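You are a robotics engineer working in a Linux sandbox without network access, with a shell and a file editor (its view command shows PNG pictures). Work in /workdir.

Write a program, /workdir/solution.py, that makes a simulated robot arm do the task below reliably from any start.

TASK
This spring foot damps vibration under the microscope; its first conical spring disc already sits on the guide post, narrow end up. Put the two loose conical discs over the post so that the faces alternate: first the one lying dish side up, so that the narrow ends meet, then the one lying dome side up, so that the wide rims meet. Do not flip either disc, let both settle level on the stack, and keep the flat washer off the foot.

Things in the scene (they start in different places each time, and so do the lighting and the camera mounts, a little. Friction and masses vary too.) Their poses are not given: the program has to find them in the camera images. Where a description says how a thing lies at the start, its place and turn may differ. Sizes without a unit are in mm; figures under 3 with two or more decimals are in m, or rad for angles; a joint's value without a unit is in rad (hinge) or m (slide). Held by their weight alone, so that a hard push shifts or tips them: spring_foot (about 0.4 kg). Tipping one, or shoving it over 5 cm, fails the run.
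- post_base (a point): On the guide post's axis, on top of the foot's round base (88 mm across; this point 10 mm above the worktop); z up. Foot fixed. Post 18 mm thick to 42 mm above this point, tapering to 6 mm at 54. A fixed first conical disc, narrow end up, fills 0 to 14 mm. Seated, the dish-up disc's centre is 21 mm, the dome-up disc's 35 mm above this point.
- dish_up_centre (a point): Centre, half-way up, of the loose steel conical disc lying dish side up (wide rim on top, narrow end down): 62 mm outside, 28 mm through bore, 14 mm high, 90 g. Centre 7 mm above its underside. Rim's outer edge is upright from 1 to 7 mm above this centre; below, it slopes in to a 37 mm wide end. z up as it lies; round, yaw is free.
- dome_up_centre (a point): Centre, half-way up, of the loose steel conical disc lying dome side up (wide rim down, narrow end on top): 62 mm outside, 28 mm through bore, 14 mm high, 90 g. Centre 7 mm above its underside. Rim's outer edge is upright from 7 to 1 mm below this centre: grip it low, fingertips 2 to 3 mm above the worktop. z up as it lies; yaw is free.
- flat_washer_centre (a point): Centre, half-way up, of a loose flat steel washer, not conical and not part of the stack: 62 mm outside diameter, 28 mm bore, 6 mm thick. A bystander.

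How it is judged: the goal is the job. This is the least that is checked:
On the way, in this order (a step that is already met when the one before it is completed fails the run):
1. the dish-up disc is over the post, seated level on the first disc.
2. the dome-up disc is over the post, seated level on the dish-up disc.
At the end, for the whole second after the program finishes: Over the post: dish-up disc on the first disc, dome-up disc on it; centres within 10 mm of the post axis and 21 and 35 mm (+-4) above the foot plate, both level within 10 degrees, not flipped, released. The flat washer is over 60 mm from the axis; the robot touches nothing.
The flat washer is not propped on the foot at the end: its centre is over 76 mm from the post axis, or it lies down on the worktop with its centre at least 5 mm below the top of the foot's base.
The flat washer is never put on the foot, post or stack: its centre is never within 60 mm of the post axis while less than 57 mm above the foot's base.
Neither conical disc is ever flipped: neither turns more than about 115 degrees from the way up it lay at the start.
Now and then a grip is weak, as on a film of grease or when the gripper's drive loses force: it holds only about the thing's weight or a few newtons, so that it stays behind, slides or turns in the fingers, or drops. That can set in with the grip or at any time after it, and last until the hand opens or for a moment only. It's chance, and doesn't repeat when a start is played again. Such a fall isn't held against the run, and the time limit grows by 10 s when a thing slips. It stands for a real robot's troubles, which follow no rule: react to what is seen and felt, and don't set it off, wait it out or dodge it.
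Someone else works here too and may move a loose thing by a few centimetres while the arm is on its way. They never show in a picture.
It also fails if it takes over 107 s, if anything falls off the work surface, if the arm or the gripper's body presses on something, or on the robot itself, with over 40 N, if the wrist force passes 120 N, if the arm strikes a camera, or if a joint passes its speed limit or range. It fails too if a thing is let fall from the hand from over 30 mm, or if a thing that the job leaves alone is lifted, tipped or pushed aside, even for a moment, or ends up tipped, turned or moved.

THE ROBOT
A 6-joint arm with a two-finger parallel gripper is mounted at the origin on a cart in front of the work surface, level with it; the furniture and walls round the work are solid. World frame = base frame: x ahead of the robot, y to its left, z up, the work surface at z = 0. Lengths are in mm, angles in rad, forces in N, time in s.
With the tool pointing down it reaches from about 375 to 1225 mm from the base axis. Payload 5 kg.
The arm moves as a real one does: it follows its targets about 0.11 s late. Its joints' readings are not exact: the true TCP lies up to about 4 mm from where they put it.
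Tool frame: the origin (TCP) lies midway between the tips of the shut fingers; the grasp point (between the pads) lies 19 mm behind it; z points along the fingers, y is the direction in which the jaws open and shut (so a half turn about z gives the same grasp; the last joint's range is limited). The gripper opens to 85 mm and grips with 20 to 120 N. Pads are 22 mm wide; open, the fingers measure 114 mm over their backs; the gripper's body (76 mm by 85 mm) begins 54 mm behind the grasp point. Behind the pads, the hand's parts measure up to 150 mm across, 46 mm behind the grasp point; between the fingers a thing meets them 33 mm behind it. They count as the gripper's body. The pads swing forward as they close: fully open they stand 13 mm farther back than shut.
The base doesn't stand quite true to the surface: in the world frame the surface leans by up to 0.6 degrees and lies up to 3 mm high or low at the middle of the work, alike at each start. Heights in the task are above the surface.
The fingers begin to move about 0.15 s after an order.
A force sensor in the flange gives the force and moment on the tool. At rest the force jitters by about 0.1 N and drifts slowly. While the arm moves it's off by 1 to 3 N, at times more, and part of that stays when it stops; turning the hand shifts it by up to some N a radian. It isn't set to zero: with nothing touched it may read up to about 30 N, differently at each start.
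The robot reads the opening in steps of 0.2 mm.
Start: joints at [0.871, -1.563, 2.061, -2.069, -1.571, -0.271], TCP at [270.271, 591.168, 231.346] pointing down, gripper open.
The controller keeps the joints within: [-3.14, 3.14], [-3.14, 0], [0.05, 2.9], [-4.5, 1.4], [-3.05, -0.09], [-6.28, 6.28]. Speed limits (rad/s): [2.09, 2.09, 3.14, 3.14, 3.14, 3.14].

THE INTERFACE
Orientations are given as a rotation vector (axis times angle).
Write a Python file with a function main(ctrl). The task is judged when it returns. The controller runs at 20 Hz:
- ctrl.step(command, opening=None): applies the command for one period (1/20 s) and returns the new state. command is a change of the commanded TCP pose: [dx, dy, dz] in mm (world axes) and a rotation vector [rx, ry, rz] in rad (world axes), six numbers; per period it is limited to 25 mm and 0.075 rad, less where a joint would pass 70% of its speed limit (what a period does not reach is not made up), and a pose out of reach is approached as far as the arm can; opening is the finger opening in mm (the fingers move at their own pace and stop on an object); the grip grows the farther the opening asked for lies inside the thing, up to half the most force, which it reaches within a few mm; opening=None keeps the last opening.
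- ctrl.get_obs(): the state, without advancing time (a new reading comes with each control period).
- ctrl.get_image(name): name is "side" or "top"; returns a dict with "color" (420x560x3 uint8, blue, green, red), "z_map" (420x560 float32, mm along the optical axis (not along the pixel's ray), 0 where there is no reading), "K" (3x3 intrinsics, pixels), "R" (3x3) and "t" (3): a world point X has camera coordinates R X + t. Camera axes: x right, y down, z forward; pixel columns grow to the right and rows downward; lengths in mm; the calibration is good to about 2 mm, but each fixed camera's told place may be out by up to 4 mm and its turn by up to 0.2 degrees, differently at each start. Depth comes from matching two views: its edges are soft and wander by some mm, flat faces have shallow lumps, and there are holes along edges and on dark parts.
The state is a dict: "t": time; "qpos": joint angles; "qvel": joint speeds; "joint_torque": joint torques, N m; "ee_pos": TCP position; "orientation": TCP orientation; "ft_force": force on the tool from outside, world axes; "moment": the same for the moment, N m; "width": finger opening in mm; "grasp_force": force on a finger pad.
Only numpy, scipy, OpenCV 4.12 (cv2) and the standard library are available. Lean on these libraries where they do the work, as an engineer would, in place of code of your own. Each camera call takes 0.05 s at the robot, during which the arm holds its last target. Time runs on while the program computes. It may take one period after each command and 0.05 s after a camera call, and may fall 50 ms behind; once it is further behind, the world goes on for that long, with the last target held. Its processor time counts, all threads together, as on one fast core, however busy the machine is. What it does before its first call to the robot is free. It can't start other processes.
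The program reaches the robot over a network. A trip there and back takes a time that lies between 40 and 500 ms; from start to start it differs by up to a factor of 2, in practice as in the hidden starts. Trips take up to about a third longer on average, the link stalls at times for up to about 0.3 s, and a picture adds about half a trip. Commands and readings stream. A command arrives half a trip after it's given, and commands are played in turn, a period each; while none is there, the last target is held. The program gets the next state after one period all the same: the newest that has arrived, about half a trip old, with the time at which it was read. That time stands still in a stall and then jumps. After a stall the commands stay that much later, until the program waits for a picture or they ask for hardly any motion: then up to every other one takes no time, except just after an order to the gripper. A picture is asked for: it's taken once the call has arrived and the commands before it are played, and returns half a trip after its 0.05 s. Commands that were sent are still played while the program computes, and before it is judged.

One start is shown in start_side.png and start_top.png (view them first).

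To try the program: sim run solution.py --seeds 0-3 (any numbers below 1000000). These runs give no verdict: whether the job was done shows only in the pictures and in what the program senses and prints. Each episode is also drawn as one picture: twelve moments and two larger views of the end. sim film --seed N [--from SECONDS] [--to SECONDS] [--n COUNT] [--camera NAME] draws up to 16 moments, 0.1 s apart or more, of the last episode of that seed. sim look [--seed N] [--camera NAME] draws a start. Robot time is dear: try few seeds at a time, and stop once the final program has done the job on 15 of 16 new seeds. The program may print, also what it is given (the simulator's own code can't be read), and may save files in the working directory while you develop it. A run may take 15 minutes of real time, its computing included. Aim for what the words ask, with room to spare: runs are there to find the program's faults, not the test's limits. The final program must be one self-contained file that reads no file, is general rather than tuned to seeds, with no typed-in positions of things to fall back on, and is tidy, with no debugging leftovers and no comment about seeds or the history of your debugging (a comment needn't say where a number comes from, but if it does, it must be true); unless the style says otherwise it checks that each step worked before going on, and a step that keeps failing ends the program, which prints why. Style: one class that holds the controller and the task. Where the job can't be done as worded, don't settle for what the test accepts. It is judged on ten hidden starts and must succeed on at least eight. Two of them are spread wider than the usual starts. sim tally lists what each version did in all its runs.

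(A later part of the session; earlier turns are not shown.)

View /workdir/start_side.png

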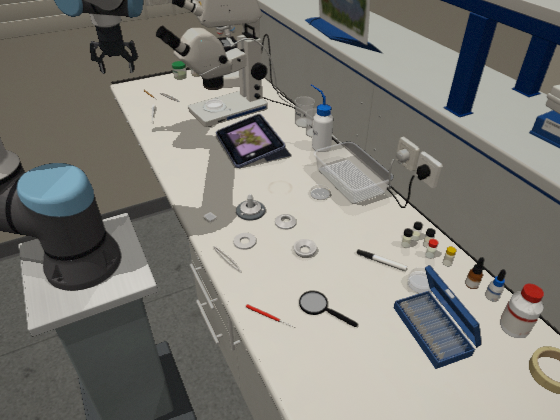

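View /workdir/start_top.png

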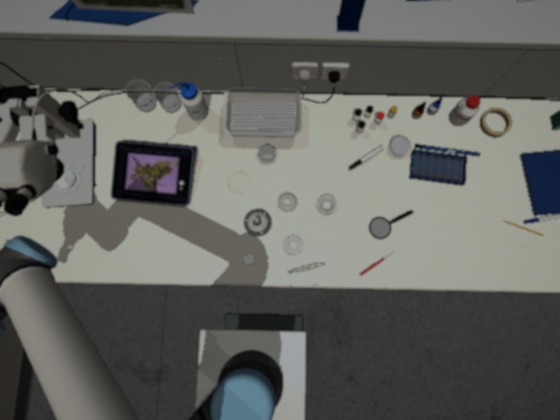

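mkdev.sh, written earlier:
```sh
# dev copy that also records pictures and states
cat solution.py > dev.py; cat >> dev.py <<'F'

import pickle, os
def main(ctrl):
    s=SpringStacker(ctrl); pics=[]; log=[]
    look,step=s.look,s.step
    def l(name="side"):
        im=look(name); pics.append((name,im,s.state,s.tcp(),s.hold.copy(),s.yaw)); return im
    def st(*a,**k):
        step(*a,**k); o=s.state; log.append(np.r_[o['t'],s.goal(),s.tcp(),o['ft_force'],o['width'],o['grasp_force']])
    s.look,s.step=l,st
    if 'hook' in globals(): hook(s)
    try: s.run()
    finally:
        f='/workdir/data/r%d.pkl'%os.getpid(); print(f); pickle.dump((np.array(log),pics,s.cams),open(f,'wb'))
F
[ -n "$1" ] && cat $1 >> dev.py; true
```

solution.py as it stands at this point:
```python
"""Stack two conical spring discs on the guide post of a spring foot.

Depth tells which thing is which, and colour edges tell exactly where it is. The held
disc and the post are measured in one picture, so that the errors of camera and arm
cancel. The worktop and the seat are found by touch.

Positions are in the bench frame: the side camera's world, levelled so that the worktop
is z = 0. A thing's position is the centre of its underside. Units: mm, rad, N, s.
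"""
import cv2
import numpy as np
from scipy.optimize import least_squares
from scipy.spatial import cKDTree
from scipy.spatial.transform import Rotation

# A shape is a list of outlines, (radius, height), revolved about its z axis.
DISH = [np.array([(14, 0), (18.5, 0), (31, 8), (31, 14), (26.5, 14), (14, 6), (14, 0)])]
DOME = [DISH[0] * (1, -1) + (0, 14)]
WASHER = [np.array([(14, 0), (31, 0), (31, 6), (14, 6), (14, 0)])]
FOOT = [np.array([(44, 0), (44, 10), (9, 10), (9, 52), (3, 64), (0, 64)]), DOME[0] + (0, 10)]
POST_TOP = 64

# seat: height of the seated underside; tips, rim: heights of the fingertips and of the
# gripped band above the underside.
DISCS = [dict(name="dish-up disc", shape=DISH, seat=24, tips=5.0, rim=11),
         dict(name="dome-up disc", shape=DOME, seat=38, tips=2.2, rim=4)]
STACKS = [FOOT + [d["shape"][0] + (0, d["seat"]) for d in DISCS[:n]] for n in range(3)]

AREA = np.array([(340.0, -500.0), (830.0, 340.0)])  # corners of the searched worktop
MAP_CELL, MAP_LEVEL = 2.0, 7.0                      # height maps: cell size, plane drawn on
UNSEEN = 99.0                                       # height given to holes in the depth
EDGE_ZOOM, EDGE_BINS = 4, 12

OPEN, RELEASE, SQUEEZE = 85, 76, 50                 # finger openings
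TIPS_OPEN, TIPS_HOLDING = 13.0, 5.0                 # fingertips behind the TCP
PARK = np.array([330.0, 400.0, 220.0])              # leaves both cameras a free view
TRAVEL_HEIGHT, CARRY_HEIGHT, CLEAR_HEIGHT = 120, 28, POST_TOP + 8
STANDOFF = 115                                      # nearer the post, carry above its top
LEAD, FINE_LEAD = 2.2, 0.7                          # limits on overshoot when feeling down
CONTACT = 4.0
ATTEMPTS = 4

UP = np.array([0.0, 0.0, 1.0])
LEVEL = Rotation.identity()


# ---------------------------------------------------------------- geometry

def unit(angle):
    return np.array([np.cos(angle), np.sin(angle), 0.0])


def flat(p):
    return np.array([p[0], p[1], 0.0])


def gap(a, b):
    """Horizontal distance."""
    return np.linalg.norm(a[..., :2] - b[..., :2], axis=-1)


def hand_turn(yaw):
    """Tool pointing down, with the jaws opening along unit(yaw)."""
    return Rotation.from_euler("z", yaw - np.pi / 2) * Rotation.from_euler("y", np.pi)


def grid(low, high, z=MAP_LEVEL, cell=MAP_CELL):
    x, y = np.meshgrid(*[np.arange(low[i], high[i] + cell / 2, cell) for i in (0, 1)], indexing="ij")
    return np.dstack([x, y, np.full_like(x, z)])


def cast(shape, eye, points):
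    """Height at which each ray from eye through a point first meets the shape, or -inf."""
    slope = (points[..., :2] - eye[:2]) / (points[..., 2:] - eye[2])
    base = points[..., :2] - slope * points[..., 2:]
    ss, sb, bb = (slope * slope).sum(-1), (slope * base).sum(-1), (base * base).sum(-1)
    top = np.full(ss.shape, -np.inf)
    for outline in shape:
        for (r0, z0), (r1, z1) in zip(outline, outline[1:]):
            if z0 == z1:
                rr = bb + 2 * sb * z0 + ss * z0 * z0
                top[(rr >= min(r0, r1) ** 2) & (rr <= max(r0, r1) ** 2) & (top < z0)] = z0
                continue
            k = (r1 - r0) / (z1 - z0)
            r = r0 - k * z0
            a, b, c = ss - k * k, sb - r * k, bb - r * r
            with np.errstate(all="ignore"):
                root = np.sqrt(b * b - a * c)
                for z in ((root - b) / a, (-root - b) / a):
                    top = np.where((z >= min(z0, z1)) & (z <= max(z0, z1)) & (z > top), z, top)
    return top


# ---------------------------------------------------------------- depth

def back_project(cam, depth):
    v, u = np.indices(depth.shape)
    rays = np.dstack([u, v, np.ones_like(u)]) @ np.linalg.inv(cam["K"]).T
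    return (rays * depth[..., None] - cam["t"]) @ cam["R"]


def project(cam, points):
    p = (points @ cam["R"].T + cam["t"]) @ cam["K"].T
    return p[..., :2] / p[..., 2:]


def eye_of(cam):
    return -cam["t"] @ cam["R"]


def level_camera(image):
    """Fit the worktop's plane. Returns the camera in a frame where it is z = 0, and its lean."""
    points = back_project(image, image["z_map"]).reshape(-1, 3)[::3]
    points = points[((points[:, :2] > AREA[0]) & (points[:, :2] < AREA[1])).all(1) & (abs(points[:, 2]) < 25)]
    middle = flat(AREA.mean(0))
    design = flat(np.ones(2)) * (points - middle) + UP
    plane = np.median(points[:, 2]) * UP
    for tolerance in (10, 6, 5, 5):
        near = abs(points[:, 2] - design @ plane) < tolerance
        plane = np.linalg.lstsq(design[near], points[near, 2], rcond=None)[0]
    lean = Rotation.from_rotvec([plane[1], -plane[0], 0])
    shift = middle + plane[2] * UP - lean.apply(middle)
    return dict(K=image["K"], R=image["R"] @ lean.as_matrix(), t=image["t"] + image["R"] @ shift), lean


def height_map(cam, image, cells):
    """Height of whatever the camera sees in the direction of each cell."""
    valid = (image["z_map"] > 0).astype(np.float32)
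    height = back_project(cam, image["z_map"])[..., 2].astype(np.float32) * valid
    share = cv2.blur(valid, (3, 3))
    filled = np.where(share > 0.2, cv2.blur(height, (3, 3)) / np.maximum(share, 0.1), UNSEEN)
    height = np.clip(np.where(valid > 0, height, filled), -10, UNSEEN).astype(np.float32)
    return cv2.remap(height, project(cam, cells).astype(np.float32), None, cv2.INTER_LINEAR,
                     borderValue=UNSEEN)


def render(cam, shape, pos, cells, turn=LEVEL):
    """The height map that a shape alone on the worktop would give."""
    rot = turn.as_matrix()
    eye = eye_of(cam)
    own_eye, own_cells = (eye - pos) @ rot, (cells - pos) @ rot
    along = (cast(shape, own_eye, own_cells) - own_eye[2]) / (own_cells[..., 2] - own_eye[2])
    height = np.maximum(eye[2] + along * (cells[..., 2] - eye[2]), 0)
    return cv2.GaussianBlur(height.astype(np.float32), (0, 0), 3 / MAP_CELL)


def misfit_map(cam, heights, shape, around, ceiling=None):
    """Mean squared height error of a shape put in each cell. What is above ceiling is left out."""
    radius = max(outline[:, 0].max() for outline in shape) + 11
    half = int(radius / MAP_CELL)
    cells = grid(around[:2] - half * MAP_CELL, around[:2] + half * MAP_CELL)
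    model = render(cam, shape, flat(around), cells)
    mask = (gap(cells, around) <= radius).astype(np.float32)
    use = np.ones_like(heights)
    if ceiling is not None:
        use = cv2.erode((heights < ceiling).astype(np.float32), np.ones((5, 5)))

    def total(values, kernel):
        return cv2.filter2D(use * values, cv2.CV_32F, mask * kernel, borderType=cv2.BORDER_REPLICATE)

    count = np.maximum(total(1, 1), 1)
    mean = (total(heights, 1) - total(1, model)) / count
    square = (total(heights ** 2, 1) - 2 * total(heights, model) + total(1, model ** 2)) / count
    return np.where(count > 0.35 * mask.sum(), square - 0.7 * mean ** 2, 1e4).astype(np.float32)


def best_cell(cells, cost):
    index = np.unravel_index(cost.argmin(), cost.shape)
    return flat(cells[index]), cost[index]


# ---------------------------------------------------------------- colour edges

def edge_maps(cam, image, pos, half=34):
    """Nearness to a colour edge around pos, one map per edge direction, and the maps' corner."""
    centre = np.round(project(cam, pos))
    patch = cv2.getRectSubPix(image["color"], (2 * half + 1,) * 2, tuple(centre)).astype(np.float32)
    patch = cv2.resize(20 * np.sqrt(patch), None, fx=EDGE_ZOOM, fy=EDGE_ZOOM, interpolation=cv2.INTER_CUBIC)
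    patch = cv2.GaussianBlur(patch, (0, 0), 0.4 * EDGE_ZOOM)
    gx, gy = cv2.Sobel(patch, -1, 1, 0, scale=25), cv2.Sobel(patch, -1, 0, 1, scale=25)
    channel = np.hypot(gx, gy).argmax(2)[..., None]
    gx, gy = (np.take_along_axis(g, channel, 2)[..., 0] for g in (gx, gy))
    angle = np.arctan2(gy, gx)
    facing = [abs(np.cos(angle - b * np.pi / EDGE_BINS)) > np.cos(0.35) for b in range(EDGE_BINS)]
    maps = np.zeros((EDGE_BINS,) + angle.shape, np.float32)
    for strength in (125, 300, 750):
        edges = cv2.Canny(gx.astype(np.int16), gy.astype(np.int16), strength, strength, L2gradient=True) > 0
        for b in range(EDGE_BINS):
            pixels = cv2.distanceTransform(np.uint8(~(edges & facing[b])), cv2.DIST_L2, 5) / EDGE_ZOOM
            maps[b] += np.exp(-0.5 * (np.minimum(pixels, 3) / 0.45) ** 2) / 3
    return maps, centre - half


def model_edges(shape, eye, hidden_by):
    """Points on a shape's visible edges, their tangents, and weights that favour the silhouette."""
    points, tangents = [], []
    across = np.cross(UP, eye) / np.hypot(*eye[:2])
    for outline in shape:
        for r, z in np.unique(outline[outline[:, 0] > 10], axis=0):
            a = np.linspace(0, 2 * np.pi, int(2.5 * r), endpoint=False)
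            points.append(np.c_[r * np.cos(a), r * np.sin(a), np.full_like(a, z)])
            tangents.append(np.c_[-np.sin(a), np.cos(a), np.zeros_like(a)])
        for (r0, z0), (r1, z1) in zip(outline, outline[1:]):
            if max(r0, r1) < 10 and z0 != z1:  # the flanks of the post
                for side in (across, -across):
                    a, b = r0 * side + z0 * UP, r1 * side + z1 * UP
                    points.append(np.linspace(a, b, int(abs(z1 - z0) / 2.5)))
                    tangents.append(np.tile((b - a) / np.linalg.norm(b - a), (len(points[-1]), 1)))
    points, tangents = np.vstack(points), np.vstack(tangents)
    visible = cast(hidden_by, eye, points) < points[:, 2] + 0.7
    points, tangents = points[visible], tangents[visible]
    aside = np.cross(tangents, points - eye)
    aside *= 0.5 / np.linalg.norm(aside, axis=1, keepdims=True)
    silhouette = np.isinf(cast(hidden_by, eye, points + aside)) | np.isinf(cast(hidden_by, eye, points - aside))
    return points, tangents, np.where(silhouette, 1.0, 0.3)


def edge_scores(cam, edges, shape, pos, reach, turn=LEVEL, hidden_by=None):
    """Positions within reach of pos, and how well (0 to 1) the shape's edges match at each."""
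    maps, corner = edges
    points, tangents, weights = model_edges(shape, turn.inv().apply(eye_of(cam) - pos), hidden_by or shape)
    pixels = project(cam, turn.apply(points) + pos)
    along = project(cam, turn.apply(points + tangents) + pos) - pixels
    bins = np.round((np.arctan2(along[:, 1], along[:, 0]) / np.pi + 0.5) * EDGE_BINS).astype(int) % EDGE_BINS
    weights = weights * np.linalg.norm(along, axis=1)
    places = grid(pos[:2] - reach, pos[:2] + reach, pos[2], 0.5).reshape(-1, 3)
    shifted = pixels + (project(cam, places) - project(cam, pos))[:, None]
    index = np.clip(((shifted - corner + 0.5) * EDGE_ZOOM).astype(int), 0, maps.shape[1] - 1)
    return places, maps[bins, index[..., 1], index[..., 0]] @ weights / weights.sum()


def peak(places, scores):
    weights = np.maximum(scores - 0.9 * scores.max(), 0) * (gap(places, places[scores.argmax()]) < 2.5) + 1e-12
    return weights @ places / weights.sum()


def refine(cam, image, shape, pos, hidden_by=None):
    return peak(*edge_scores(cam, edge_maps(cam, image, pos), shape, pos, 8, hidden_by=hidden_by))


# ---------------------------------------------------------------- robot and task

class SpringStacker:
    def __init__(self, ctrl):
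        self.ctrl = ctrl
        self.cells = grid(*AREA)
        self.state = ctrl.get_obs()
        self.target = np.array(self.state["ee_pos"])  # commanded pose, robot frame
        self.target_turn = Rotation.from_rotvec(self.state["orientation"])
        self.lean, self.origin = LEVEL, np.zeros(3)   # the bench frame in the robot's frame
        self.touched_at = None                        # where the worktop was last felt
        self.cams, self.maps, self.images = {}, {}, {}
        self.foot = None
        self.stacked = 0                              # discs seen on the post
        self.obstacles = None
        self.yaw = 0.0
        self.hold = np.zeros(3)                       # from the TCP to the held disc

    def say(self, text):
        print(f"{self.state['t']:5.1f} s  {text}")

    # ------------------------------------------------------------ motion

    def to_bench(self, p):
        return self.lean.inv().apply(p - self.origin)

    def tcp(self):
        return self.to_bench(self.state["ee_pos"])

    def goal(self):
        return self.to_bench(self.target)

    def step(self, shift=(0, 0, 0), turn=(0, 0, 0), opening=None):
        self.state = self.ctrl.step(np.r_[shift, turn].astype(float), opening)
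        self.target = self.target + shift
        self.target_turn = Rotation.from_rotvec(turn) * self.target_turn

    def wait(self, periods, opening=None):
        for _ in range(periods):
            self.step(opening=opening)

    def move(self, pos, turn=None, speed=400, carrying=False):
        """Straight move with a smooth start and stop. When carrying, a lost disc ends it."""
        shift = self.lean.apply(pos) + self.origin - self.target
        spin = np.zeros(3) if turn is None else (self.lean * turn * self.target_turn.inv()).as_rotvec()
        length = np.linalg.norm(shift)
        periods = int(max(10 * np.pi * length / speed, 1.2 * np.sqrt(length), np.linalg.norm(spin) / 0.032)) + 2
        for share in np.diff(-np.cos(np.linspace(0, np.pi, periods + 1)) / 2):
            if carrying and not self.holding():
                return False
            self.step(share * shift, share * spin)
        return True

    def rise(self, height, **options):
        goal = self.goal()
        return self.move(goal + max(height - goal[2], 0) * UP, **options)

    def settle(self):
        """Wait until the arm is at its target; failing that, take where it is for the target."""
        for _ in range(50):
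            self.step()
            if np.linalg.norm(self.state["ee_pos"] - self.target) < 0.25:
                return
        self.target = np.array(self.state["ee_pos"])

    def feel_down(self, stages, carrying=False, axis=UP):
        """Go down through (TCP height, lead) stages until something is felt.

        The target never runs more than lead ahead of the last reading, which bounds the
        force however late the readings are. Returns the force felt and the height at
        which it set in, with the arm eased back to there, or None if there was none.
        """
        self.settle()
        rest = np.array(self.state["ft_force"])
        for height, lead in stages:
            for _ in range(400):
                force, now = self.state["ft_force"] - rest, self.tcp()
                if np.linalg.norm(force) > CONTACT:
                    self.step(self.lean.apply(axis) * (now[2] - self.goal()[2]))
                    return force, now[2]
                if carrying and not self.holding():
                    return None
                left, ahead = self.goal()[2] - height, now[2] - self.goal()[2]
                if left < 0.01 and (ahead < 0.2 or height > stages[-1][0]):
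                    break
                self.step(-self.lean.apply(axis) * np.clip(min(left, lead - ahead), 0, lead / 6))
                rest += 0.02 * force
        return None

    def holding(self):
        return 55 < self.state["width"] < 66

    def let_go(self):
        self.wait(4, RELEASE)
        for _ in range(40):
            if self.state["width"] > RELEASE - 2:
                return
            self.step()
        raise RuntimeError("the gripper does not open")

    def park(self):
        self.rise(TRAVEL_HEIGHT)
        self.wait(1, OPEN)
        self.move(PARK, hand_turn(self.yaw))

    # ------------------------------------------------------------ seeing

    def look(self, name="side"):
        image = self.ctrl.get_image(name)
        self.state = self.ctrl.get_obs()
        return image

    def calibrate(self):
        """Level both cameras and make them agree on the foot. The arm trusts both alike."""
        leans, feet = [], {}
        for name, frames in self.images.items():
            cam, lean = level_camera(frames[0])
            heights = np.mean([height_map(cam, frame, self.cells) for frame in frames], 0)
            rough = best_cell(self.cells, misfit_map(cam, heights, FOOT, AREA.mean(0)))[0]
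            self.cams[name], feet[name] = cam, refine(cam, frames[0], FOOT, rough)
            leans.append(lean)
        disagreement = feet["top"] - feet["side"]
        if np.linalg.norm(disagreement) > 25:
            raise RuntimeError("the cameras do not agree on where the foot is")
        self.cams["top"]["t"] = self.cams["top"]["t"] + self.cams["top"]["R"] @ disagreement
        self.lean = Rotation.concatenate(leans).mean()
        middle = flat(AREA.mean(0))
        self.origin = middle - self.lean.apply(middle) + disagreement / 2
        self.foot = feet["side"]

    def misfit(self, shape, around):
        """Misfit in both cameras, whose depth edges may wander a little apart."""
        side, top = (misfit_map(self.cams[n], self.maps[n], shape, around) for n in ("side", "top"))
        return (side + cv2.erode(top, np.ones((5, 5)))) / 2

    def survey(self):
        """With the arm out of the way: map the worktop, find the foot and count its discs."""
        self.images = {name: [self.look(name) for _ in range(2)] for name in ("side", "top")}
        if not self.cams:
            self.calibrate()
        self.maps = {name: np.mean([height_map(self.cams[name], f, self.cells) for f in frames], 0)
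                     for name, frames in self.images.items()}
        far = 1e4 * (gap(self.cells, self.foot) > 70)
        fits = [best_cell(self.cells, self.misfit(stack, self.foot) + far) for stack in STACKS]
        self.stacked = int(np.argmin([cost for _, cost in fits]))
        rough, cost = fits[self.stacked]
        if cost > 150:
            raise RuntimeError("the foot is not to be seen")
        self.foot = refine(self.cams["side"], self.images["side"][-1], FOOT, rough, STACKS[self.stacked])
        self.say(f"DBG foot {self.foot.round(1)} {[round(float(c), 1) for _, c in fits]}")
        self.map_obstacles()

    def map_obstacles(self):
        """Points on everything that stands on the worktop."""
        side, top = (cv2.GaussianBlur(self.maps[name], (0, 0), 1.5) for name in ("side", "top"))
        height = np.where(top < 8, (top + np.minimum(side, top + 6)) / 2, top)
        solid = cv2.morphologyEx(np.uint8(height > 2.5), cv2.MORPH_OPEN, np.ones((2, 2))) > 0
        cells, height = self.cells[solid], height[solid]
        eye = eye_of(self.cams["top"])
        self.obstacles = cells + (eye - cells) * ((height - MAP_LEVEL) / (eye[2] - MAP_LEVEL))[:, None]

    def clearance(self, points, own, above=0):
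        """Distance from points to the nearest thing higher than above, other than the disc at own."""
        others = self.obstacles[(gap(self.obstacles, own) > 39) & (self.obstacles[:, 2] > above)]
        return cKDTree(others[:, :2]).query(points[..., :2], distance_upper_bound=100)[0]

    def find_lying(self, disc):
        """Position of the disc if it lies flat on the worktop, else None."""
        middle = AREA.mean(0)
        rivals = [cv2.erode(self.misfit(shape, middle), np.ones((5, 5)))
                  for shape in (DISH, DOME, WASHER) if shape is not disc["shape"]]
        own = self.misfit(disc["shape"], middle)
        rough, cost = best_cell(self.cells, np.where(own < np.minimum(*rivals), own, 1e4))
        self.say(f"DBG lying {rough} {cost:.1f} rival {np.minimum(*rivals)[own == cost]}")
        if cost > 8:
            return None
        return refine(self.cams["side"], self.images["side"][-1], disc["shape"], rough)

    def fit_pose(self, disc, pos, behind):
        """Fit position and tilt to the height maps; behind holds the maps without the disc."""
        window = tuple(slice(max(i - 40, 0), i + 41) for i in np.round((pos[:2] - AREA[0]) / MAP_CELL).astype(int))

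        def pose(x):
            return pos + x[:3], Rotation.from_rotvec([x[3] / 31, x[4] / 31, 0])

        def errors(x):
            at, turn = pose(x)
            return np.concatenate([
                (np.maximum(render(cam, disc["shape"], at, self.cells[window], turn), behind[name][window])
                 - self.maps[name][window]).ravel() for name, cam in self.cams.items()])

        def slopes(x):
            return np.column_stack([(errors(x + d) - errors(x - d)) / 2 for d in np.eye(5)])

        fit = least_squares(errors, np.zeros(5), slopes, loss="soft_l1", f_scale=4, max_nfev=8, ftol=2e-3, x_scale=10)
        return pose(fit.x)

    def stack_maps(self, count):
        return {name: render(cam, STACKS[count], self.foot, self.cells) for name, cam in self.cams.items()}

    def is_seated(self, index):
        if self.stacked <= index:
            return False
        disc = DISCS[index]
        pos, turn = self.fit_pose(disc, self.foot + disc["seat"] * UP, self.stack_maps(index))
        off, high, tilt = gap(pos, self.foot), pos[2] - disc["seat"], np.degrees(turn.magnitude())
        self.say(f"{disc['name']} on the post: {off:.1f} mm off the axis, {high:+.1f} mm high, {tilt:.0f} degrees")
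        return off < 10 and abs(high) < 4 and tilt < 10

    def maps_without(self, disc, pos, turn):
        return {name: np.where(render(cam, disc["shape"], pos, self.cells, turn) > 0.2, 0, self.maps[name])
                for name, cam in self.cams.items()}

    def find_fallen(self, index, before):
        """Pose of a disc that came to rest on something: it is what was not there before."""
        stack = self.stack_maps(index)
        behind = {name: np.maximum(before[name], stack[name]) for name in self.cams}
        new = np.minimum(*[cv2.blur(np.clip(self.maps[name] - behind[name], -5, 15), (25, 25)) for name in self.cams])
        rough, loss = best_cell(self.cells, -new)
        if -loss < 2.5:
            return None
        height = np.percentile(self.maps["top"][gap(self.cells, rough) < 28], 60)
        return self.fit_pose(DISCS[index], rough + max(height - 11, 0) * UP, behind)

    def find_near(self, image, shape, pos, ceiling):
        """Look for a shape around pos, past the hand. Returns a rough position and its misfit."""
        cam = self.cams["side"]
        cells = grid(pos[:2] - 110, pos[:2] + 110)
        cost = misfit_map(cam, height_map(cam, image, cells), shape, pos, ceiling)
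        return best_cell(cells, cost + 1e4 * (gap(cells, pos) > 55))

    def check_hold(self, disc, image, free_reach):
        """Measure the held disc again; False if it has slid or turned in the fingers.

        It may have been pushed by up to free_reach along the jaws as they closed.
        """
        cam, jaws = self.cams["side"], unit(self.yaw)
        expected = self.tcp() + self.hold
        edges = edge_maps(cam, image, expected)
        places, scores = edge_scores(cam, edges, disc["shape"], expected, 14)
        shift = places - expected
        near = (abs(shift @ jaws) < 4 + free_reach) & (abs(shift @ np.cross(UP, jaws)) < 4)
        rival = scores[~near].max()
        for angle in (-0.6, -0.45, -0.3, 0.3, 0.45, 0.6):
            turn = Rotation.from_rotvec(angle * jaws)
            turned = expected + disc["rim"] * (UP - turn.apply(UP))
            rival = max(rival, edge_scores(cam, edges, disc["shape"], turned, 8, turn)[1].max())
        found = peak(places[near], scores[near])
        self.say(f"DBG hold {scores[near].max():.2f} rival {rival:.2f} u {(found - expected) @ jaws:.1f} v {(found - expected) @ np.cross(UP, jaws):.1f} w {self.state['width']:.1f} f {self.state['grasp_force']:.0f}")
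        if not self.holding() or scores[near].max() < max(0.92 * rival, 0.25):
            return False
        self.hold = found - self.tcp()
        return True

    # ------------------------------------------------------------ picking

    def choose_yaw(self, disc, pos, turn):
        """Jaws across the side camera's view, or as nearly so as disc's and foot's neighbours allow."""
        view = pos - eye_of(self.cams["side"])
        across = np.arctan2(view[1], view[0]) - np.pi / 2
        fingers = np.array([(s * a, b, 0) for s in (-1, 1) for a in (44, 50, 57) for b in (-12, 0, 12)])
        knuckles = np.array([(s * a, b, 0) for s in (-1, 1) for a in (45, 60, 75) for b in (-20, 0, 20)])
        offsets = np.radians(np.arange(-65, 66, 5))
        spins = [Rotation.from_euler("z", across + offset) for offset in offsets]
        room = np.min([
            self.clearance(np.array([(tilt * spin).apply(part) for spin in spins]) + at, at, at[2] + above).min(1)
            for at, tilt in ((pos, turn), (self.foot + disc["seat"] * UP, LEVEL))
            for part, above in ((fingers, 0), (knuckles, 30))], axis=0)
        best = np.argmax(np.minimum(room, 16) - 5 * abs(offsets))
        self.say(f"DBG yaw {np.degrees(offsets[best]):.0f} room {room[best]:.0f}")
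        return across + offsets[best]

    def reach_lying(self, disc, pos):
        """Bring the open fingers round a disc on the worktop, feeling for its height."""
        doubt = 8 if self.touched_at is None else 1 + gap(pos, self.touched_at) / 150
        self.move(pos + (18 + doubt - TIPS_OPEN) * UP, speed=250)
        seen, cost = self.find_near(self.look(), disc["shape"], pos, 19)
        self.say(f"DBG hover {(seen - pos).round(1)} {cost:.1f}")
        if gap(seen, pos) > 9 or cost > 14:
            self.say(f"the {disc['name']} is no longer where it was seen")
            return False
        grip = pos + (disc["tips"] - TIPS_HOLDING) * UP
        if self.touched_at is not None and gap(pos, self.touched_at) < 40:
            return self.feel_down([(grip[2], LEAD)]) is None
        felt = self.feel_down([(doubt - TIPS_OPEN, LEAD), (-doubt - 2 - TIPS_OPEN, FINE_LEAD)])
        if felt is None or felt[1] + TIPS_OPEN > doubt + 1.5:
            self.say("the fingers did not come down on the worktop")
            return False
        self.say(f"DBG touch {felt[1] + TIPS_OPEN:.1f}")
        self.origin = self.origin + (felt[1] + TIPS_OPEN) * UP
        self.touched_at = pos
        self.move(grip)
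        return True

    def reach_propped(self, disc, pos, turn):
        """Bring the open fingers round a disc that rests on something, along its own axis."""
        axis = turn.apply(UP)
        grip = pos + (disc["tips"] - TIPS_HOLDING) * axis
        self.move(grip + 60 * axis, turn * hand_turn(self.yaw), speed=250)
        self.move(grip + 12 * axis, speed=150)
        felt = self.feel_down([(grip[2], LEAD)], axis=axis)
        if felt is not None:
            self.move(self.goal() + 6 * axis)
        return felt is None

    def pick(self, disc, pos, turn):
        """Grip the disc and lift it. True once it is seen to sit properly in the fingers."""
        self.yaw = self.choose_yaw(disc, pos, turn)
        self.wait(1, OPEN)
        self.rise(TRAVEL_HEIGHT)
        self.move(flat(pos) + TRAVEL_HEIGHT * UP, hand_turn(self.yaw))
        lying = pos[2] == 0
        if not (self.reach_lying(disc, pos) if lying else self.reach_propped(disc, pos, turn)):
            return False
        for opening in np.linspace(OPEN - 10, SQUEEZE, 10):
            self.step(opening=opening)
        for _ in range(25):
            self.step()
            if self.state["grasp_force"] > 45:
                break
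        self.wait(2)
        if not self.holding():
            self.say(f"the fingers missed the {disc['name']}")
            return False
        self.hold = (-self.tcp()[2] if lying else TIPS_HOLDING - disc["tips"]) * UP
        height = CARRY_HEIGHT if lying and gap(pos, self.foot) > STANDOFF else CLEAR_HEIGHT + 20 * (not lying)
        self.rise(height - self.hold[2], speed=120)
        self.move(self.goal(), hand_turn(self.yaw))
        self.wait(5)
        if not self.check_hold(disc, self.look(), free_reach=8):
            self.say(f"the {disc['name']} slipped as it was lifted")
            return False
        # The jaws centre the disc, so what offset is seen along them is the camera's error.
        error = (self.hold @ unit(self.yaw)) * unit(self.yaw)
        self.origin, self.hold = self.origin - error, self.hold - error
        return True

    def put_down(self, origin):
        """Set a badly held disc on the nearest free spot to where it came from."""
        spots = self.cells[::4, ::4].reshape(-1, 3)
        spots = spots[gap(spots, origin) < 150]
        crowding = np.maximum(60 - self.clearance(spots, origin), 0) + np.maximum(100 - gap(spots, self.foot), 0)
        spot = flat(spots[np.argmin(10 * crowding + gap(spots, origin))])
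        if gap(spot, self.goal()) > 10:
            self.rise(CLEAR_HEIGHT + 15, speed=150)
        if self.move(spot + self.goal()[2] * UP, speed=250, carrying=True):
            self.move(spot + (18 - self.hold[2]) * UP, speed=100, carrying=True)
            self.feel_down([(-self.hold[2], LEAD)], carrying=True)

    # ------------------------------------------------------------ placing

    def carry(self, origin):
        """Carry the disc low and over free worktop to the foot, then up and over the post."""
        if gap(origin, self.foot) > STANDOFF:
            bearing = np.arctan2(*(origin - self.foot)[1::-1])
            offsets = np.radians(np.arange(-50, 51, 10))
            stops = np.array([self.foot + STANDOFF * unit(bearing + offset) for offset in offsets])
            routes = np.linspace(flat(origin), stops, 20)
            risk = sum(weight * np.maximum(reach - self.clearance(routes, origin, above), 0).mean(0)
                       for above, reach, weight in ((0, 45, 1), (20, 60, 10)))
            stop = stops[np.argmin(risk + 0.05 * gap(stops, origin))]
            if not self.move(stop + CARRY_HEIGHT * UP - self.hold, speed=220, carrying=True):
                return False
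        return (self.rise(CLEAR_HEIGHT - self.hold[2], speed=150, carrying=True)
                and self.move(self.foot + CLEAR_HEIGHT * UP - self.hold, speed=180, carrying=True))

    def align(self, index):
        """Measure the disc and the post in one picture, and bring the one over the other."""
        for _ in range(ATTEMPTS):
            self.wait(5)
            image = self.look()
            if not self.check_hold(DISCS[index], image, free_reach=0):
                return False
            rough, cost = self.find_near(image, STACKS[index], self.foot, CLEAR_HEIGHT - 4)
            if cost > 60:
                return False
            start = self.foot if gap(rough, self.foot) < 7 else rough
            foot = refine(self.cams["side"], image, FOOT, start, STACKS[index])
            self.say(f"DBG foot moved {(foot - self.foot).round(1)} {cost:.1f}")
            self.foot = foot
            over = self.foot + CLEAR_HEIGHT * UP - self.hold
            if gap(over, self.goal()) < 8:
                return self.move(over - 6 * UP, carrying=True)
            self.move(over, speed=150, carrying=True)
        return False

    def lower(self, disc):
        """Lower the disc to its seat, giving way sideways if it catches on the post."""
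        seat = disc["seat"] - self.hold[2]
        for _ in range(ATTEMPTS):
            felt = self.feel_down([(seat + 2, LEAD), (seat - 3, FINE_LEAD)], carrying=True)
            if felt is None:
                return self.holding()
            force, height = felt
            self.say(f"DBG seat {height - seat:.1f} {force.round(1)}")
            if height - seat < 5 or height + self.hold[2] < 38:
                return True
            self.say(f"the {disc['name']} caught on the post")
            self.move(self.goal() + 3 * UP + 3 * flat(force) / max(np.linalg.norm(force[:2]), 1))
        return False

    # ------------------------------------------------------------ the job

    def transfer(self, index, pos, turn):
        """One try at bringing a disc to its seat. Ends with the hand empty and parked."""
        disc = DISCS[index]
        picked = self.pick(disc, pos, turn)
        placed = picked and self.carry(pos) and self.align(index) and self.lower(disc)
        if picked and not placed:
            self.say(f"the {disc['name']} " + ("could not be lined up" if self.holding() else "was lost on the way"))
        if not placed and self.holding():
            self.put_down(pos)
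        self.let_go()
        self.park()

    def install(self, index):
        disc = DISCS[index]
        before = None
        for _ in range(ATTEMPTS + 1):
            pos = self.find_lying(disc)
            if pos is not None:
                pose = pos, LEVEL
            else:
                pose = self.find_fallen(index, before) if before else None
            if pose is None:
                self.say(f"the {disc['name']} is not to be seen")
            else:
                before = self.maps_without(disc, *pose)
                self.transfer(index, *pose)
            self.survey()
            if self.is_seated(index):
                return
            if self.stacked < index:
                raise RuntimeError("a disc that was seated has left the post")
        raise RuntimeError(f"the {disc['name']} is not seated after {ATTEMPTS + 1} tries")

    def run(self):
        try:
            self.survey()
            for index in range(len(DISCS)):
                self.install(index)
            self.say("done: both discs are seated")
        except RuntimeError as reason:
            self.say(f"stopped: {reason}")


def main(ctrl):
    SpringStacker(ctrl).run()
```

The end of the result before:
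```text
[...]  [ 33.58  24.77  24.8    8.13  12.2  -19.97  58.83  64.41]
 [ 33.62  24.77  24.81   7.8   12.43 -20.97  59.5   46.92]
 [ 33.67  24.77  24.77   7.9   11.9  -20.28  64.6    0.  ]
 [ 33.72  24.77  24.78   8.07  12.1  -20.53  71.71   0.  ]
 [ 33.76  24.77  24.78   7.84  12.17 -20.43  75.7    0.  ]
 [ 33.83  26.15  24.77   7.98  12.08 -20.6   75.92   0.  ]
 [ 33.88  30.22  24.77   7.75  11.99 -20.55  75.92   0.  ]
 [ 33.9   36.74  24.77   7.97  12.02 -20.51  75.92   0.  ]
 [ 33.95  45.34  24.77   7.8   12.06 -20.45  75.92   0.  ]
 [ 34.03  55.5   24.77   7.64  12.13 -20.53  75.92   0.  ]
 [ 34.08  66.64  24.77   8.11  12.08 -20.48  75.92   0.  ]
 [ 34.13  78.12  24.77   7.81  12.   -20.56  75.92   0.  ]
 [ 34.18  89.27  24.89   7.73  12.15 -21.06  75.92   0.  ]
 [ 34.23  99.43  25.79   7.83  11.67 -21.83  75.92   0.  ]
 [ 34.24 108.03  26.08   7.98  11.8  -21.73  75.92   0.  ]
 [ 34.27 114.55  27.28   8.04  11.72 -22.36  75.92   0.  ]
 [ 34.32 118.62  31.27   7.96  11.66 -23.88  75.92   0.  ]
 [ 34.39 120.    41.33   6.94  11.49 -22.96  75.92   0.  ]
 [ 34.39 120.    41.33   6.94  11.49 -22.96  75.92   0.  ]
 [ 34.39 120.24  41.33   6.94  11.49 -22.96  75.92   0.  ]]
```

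```bash
cd /workdir; python3 - <<'E'
s=open('solution.py').read()
def rep(a,b):
    global s
    assert s.count(a)==1,a
    s=s.replace(a,b)
rep("[330.0, 400.0, 220.0]","[290.0, 480.0, 220.0]")
rep("LEAD, FINE_LEAD = 2.2, 0.7                          # limits on overshoot when feeling down",
    "FINE_LEAD, HAND_LEAD, DISC_LEAD = 0.9, 2.5, 3.5     # limits on overshoot when feeling down")
a=s.index("    def move(self");b=s.index("    def rise(")
s=s[:a]+'''    def move(self, pos, turn=None, speed=450, carrying=False, swing=False):
        """Move with a smooth start and stop, straight or swinging round the robot's base.

        When carrying, the loss of the disc ends the move, and False is returned.
        """
        start, end = self.target, self.lean.apply(pos) + self.origin
        spin = np.zeros(3) if turn is None else (self.lean * turn * self.target_turn.inv()).as_rotvec()
        length = np.linalg.norm(end - start)
        periods = int(max(10 * np.pi * length / speed, 1.2 * np.sqrt(length), np.linalg.norm(spin) / 0.032)) + 2
        shares = (1 - np.cos(np.linspace(0, np.pi, periods + 1))) / 2
        path = start + np.outer(shares, end - start)
        if swing:
            first, last = complex(*start[:2]), complex(*end[:2])
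            spiral = first * (last / first) ** shares
            path[:, 0], path[:, 1] = spiral.real, spiral.imag
        for point, share in zip(path[1:], np.diff(shares)):
            if carrying and not self.holding():
                return False
            self.step(point - self.target, share * spin)
        return True

'''+s[b:]
rep("speed=450","speed=420")
rep("self.move(PARK, hand_turn(self.yaw))","self.move(PARK, hand_turn(self.yaw), swing=True)")
rep("TRAVEL_HEIGHT * UP, hand_turn(self.yaw))","TRAVEL_HEIGHT * UP, hand_turn(self.yaw), swing=True)")
rep("(18 + doubt - TIPS_OPEN)","(16 + doubt - TIPS_OPEN)")
rep("gap(seen, pos) > 9 or cost > 14","gap(seen, pos) > 8 or cost > 20")
rep("self.feel_down([(grip[2], LEAD)]) is None","self.feel_down([(grip[2], HAND_LEAD)]) is None")
rep("(doubt - TIPS_OPEN, LEAD)","(doubt - TIPS_OPEN, HAND_LEAD)")
rep("[(grip[2], LEAD)], axis","[(grip[2], HAND_LEAD)], axis")
rep("(-self.hold[2], LEAD)","(-self.hold[2], DISC_LEAD)")
rep("(seat + 2, LEAD)","(seat + 1.5, DISC_LEAD)")
rep('''def find_lying(self, disc):
        """Position of the disc if it lies flat on the worktop, else None."""''','''def find_lying(self, disc, tolerance):
        """Pose of the disc if it lies flat on the worktop, else None."""''')
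rep("if cost > 8:","if cost > tolerance:")
rep('''disc["shape"], rough)

    def fit_pose''','''disc["shape"], rough), LEVEL

    def fit_pose''')
rep('''        return self.fit_pose(DISCS[index], rough + max(height - 11, 0) * UP, behind)
''','''        pos, turn = self.fit_pose(DISCS[index], rough + max(height - 11, 0) * UP, behind)
        self.say(f"DBG fallen {pos.round(1)} {np.degrees(turn.as_rotvec()).round()} {loss:.1f}")
        if pos[2] < 2 and turn.magnitude() < 0.1:
            return refine(self.cams["side"], self.images["side"][-1], DISCS[index]["shape"], flat(pos)), LEVEL
        return pos, turn
''')
rep('''            pos = self.find_lying(disc)
            if pos is not None:
                pose = pos, LEVEL
            else:
                pose = self.find_fallen(index, before) if before else None
''','''            if before is None:
                pose = self.find_lying(disc, tolerance=13)
            else:
                pose = self.find_lying(disc, tolerance=6.5) or self.find_fallen(index, before)
''')
rep('''            self.survey()
            if self.is_seated(index):
                return
''','''            self.survey()
            if self.is_seated(index):
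                return
            if self.stacked > index:  # look again before disturbing a disc that is on the post
                self.survey()
                if self.is_seated(index):
                    return
''')
rep('''        # The jaws centre''','''        if self.state["grasp_force"] < 20:
            self.say(f"the grip on the {disc['name']} is weak")
            return False
        # The jaws centre''')
open('solution.py','w').write(s)
E
sh mkdev.sh; sim run dev.py --seeds 4-9
```

```text
seed 4: ran (63.96 s, 1.72 s of it while the program computed)
  peaks (forces smoothed over 0.04 s; joint_speed as a share of its limit): {'wrist_N': 33.79, 'joint_speed': 0.38}
  printed:
      2.2 s  DBG foot [494.  103.4   0. ] [4.2, 50.0, 138.7]
      2.2 s  DBG lying [474.   0.   0.] 4.2 rival [12.7144985]
      2.2 s  DBG yaw -10 room 14
      6.9 s  DBG hover [0. 0. 0.] 5.2
     13.7 s  DBG touch 3.8
     17.0 s  DBG hold 0.50 rival 0.40 u -5.0 v -0.4 w 58.8 f 64
     19.1 s  DBG hold 0.61 rival 0.53 u 1.3 v -0.5 w 58.8 f 64
     19.1 s  DBG foot moved [0.3 0.6 0. ] 9.5
     27.8 s  DBG seat 0.4 [-0.6 -0.   4.8]
     33.3 s  DBG foot [494.3 103.7   0. ] [56.6, 7.6, 40.0]
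     33.3 s  dish-up disc on the post: 1.2 mm off the axis, +0.7 mm high, 4 degrees
     33.3 s  DBG lying [630. -88.   0.] 5.7 rival [12.378728]
     33.3 s  DBG yaw 0 room 45
     38.1 s  DBG hover [0. 2. 0.] 3.7
     43.5 s  DBG touch 0.7
     46.2 s  DBG hold 0.72 rival 0.45 u 0.4 v -0.8 w 57.9 f 64
     49.8 s  DBG hold 0.47 rival 0.40 u -0.1 v -1.0 w 57.9 f 64
     49.8 s  DBG foot moved [0.4 0.7 0. ] 8.0
     56.6 s  DBG seat -0.1 [-0.6 -0.1  4. ]
     62.2 s  DBG foot [494.3 103.7   0. ] [143.0, 38.9, 6.8]
     62.2 s  dome-up disc on the post: 1.7 mm off the axis, +0.1 mm high, 2 degrees
     62.2 s  done: both discs are seated
    /workdir/data/r1566.pkl
seed 5: ran (63.73 s, 1.92 s of it while the program computed)
  peaks (forces smoothed over 0.04 s; joint_speed as a share of its limit): {'wrist_N': 50.31, 'joint_speed': 0.39}
  printed:
      1.9 s  DBG foot [615.9 131.2   0. ] [4.5, 49.0, 129.4]
      1.9 s  DBG lying [ 440. -246.    0.] 3.8 rival [12.197302]
      1.9 s  DBG yaw 30 room 8
      7.4 s  DBG hover [-2.  2.  0.] 3.2
     13.5 s  DBG touch 4.0
     16.0 s  DBG hold 0.59 rival 0.50 u -1.4 v -0.6 w 58.8 f 64
     21.1 s  DBG hold 0.62 rival 0.56 u -1.9 v 0.5 w 58.8 f 64
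     21.1 s  DBG foot moved [ 0.  -0.2  0. ] 5.4
     28.9 s  DBG seat 0.5 [-1.1  0.1  4.3]
     34.1 s  DBG foot [616.2 132.    0. ] [53.5, 7.1, 40.4]
     34.1 s  dish-up disc on the post: 4.5 mm off the axis, +1.8 mm high, 2 degrees
     34.1 s  DBG lying [ 514. -170.    0.] 4.7 rival [10.7043495]
     34.1 s  DBG yaw 0 room 49
     38.8 s  DBG hover [0. 2. 0.] 5.5
     43.5 s  DBG touch 0.1
     46.1 s  DBG hold 0.70 rival 0.51 u -1.8 v -1.3 w 57.7 f 64
     50.5 s  DBG hold 0.62 rival 0.56 u -1.6 v -0.9 w 57.7 f 64
     50.5 s  DBG foot moved [-0.2 -0.2  0. ] 5.0
     56.6 s  DBG seat 0.6 [-0.8 -0.2  4.4]
     62.0 s  DBG foot [616.1 131.7   0. ] [131.8, 38.6, 9.3]
     62.0 s  dome-up disc on the post: 1.2 mm off the axis, -0.5 mm high, 4 degrees
     62.0 s  done: both discs are seated
    /workdir/data/r1568.pkl
seed 6: ran (70.68 s, 1.48 s of it while the program computed)
  peaks (forces smoothed over 0.04 s; joint_speed as a share of its limit): {'wrist_N': 42.52, 'joint_speed': 0.4}
  printed:
      2.3 s  DBG foot [474.4  64.5   0. ] [5.8, 62.3, 155.9]
      2.3 s  DBG lying [ 398. -308.    0.] 4.4 rival [10.972925]
      2.3 s  DBG yaw -55 room 15
      7.8 s  DBG hover [ 2. -2.  0.] 2.7
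     14.9 s  DBG touch 4.3
     17.8 s  DBG hold 0.49 rival 0.40 u -3.0 v 0.1 w 58.6 f 64
     22.5 s  DBG hold 0.49 rival 0.42 u 1.8 v -2.3 w 58.6 f 64
     22.5 s  DBG foot moved [0.1 0.2 0. ] 7.0
     31.8 s  DBG seat 0.3 [-1.   0.2  3.9]
     37.7 s  DBG foot [474.7  65.4   0. ] [51.7, 6.3, 45.3]
     37.7 s  dish-up disc on the post: 2.3 mm off the axis, -1.0 mm high, 3 degrees
     37.7 s  DBG lying [690. -74.   0.] 3.8 rival [8.778307]
     37.7 s  DBG yaw -15 room 10
     42.5 s  DBG hover [-2. -2.  0.] 5.6
     49.5 s  DBG touch -0.1
     52.4 s  DBG hold 0.69 rival 0.51 u 0.8 v -0.2 w 58.2 f 64
     56.4 s  DBG hold 0.60 rival 0.48 u 1.1 v -0.4 w 58.2 f 64
     56.4 s  DBG foot moved [ 0.  -0.1  0. ] 6.7
     63.2 s  DBG seat 0.4 [-0.6 -0.   4. ]
     69.0 s  DBG foot [474.5  65.3   0. ] [136.8, 33.2, 6.5]
     69.0 s  dome-up disc on the post: 2.5 mm off the axis, -1.0 mm high, 0 degrees
     69.0 s  done: both discs are seated
    /workdir/data/r1571.pkl
seed 7: ran (66.11 s, 1.86 s of it while the program computed)
  peaks (forces smoothed over 0.04 s; joint_speed as a share of its limit): {'wrist_N': 42.5, 'joint_speed': 0.41}
  printed:
      2.1 s  DBG foot [525.9 141.7   0. ] [5.1, 52.2, 136.8]
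      2.1 s  DBG lying [602. -86.   0.] 3.5 rival [10.910732]
      2.1 s  DBG yaw -5 room 10
      7.2 s  DBG hover [-2.  2.  0.] 3.6
     13.7 s  DBG touch 4.1
     16.3 s  DBG hold 0.56 rival 0.42 u -3.7 v 0.1 w 58.8 f 64
     20.3 s  DBG hold 0.52 rival 0.48 u -0.8 v -0.2 w 58.8 f 64
     20.3 s  DBG foot moved [ 0.2 -0.6  0. ] 4.5
     28.8 s  DBG seat 0.3 [-1.   0.3  4.9]
     34.1 s  DBG foot [525.8 141.9   0. ] [48.6, 5.9, 42.7]
     34.1 s  dish-up disc on the post: 4.1 mm off the axis, +1.0 mm high, 3 degrees
     34.1 s  DBG lying [ 416. -298.    0.] 3.0 rival [8.388871]
     34.1 s  DBG yaw -25 room 15
     39.1 s  DBG hover [0. 0. 0.] 2.4
     44.8 s  DBG touch 0.4
     47.4 s  DBG hold 0.61 rival 0.42 u 0.6 v -0.5 w 57.9 f 64
     52.5 s  DBG hold 0.49 rival 0.48 u -1.7 v -2.1 w 57.9 f 64
     52.5 s  DBG foot moved [1.  0.2 0. ] 5.9
     58.8 s  DBG seat 0.1 [-0.8  0.3  4.4]
     64.2 s  DBG foot [525.7 141.8   0. ] [121.8, 29.9, 6.0]
     64.2 s  dome-up disc on the post: 2.9 mm off the axis, -0.3 mm high, 3 degrees
     64.2 s  done: both discs are seated
    /workdir/data/r1569.pkl
seed 8: ran (73.88 s, 1.48 s of it while the program computed)
  peaks (forces smoothed over 0.04 s; joint_speed as a share of its limit): {'wrist_N': 37.56, 'joint_speed': 0.41}; upsets: ['disc_dish_up was moved 16 mm at 5.7 s']
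  printed:
      2.0 s  DBG foot [457.4 130.4   0. ] [4.7, 47.1, 129.1]
      2.0 s  DBG lying [ 420. -300.    0.] 3.0 rival [10.05768]
      2.0 s  DBG yaw -20 room 7
      7.3 s  DBG hover [10. 12.  0.] 4.1
      7.3 s  the dish-up disc is no longer where it was seen
     13.6 s  DBG foot [457.5 130.4   0. ] [4.1, 51.3, 138.1]
     13.6 s  DBG lying [ 430. -288.    0.] 3.2 rival [11.805408]
     13.6 s  DBG yaw -30 room 13
     18.4 s  DBG hover [0. 0. 0.] 3.0
     24.7 s  DBG touch 3.7
     27.3 s  DBG hold 0.36 rival 0.35 u 1.3 v -0.0 w 58.8 f 64
     32.1 s  DBG hold 0.50 rival 0.49 u 0.1 v -3.2 w 58.8 f 64
     32.1 s  DBG foot moved [0.4 0.3 0. ] 6.2
     39.7 s  DBG seat 0.7 [-1.1 -0.1  5.1]
     44.9 s  DBG foot [457.7 131.1   0. ] [52.1, 6.5, 40.3]
     44.9 s  dish-up disc on the post: 2.7 mm off the axis, +0.9 mm high, 2 degrees
     44.9 s  DBG lying [ 662. -100.    0.] 3.9 rival [7.5655985]
     44.9 s  DBG yaw -50 room 13
     49.4 s  DBG hover [-2. -4.  0.] 5.5
     54.6 s  DBG touch 0.7
     57.3 s  DBG hold 0.44 rival 0.32 u 0.2 v -0.3 w 57.9 f 64
     61.4 s  DBG hold 0.39 rival 0.31 u 0.9 v 0.1 w 57.9 f 64
     61.4 s  DBG foot moved [0.2 0.3 0. ] 6.9
     67.3 s  DBG seat 0.1 [-0.8 -0.   5.9]
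     72.2 s  DBG foot [457.4 130.8   0. ] [133.5, 38.9, 6.9]
     72.2 s  dome-up disc on the post: 1.6 mm off the axis, +0.1 mm high, 1 degrees
     72.2 s  done: both discs are seated
    /workdir/data/r1603.pkl
seed 9: ran (76.21 s, 1.61 s of it while the program computed)
  peaks (forces smoothed over 0.04 s; joint_speed as a share of its limit): {'wrist_N': 40.29, 'joint_speed': 0.41}; upsets: ['disc_dish_up was moved 22 mm at 5.5 s']
  printed:
      2.3 s  DBG foot [451.6  52.3   0. ] [4.6, 50.5, 138.7]
      2.3 s  DBG lying [530. -56.   0.] 4.8 rival [11.173832]
      2.3 s  DBG yaw 0 room 18
      7.2 s  DBG hover [-18.  -8.   0.] 4.0
      7.2 s  the dish-up disc is no longer where it was seen
     13.0 s  DBG foot [451.6  52.4   0. ] [4.6, 54.1, 144.9]
     13.0 s  DBG lying [510. -68.   0.] 3.1 rival [11.450965]
     13.0 s  DBG yaw -25 room 19
     17.1 s  DBG hover [0. 0. 0.] 4.6
     23.9 s  DBG touch 4.0
     26.8 s  DBG hold 0.62 rival 0.40 u -4.0 v 0.5 w 58.8 f 64
     29.9 s  DBG hold 0.61 rival 0.46 u -0.8 v -0.9 w 58.8 f 64
     29.9 s  DBG foot moved [0.3 0.5 0. ] 5.4
     39.1 s  DBG seat 0.0 [-0.9  0.5  5.9]
     44.9 s  DBG foot [451.6  52.9   0. ] [52.5, 8.2, 46.9]
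     44.9 s  dish-up disc on the post: 1.1 mm off the axis, -0.5 mm high, 4 degrees
     44.9 s  DBG lying [ 434. -194.    0.] 2.8 rival [8.0950575]
     44.9 s  DBG yaw 0 room 48
     49.4 s  DBG hover [4. 4. 0.] 4.0
     55.0 s  DBG touch 0.1
     58.0 s  DBG hold 0.65 rival 0.44 u 2.5 v -0.9 w 57.9 f 64
     61.6 s  DBG hold 0.61 rival 0.53 u -1.3 v -1.2 w 57.9 f 64
     61.6 s  DBG foot moved [0.3 0.5 0. ] 3.6
     68.6 s  DBG seat 0.0 [-0.9  0.3  4.7]
     74.5 s  DBG foot [451.6  52.9   0. ] [139.3, 36.5, 10.0]
     74.5 s  dome-up disc on the post: 0.4 mm off the axis, +0.0 mm high, 4 degrees
     74.5 s  done: both discs are seated
    /workdir/data/r1606.pkl
seed 4 drawn, picture: /workdir/pics/film_15_4.png
seed 5 drawn, picture: /workdir/pics/film_15_5.png
seed 6 drawn, picture: /workdir/pics/film_15_6.png
seed 7 drawn, picture: /workdir/pics/film_15_7.png
seed 8 drawn, picture: /workdir/pics/film_15_8.png
seed 9 drawn, picture: /workdir/pics/film_15_9.png
6 run
```

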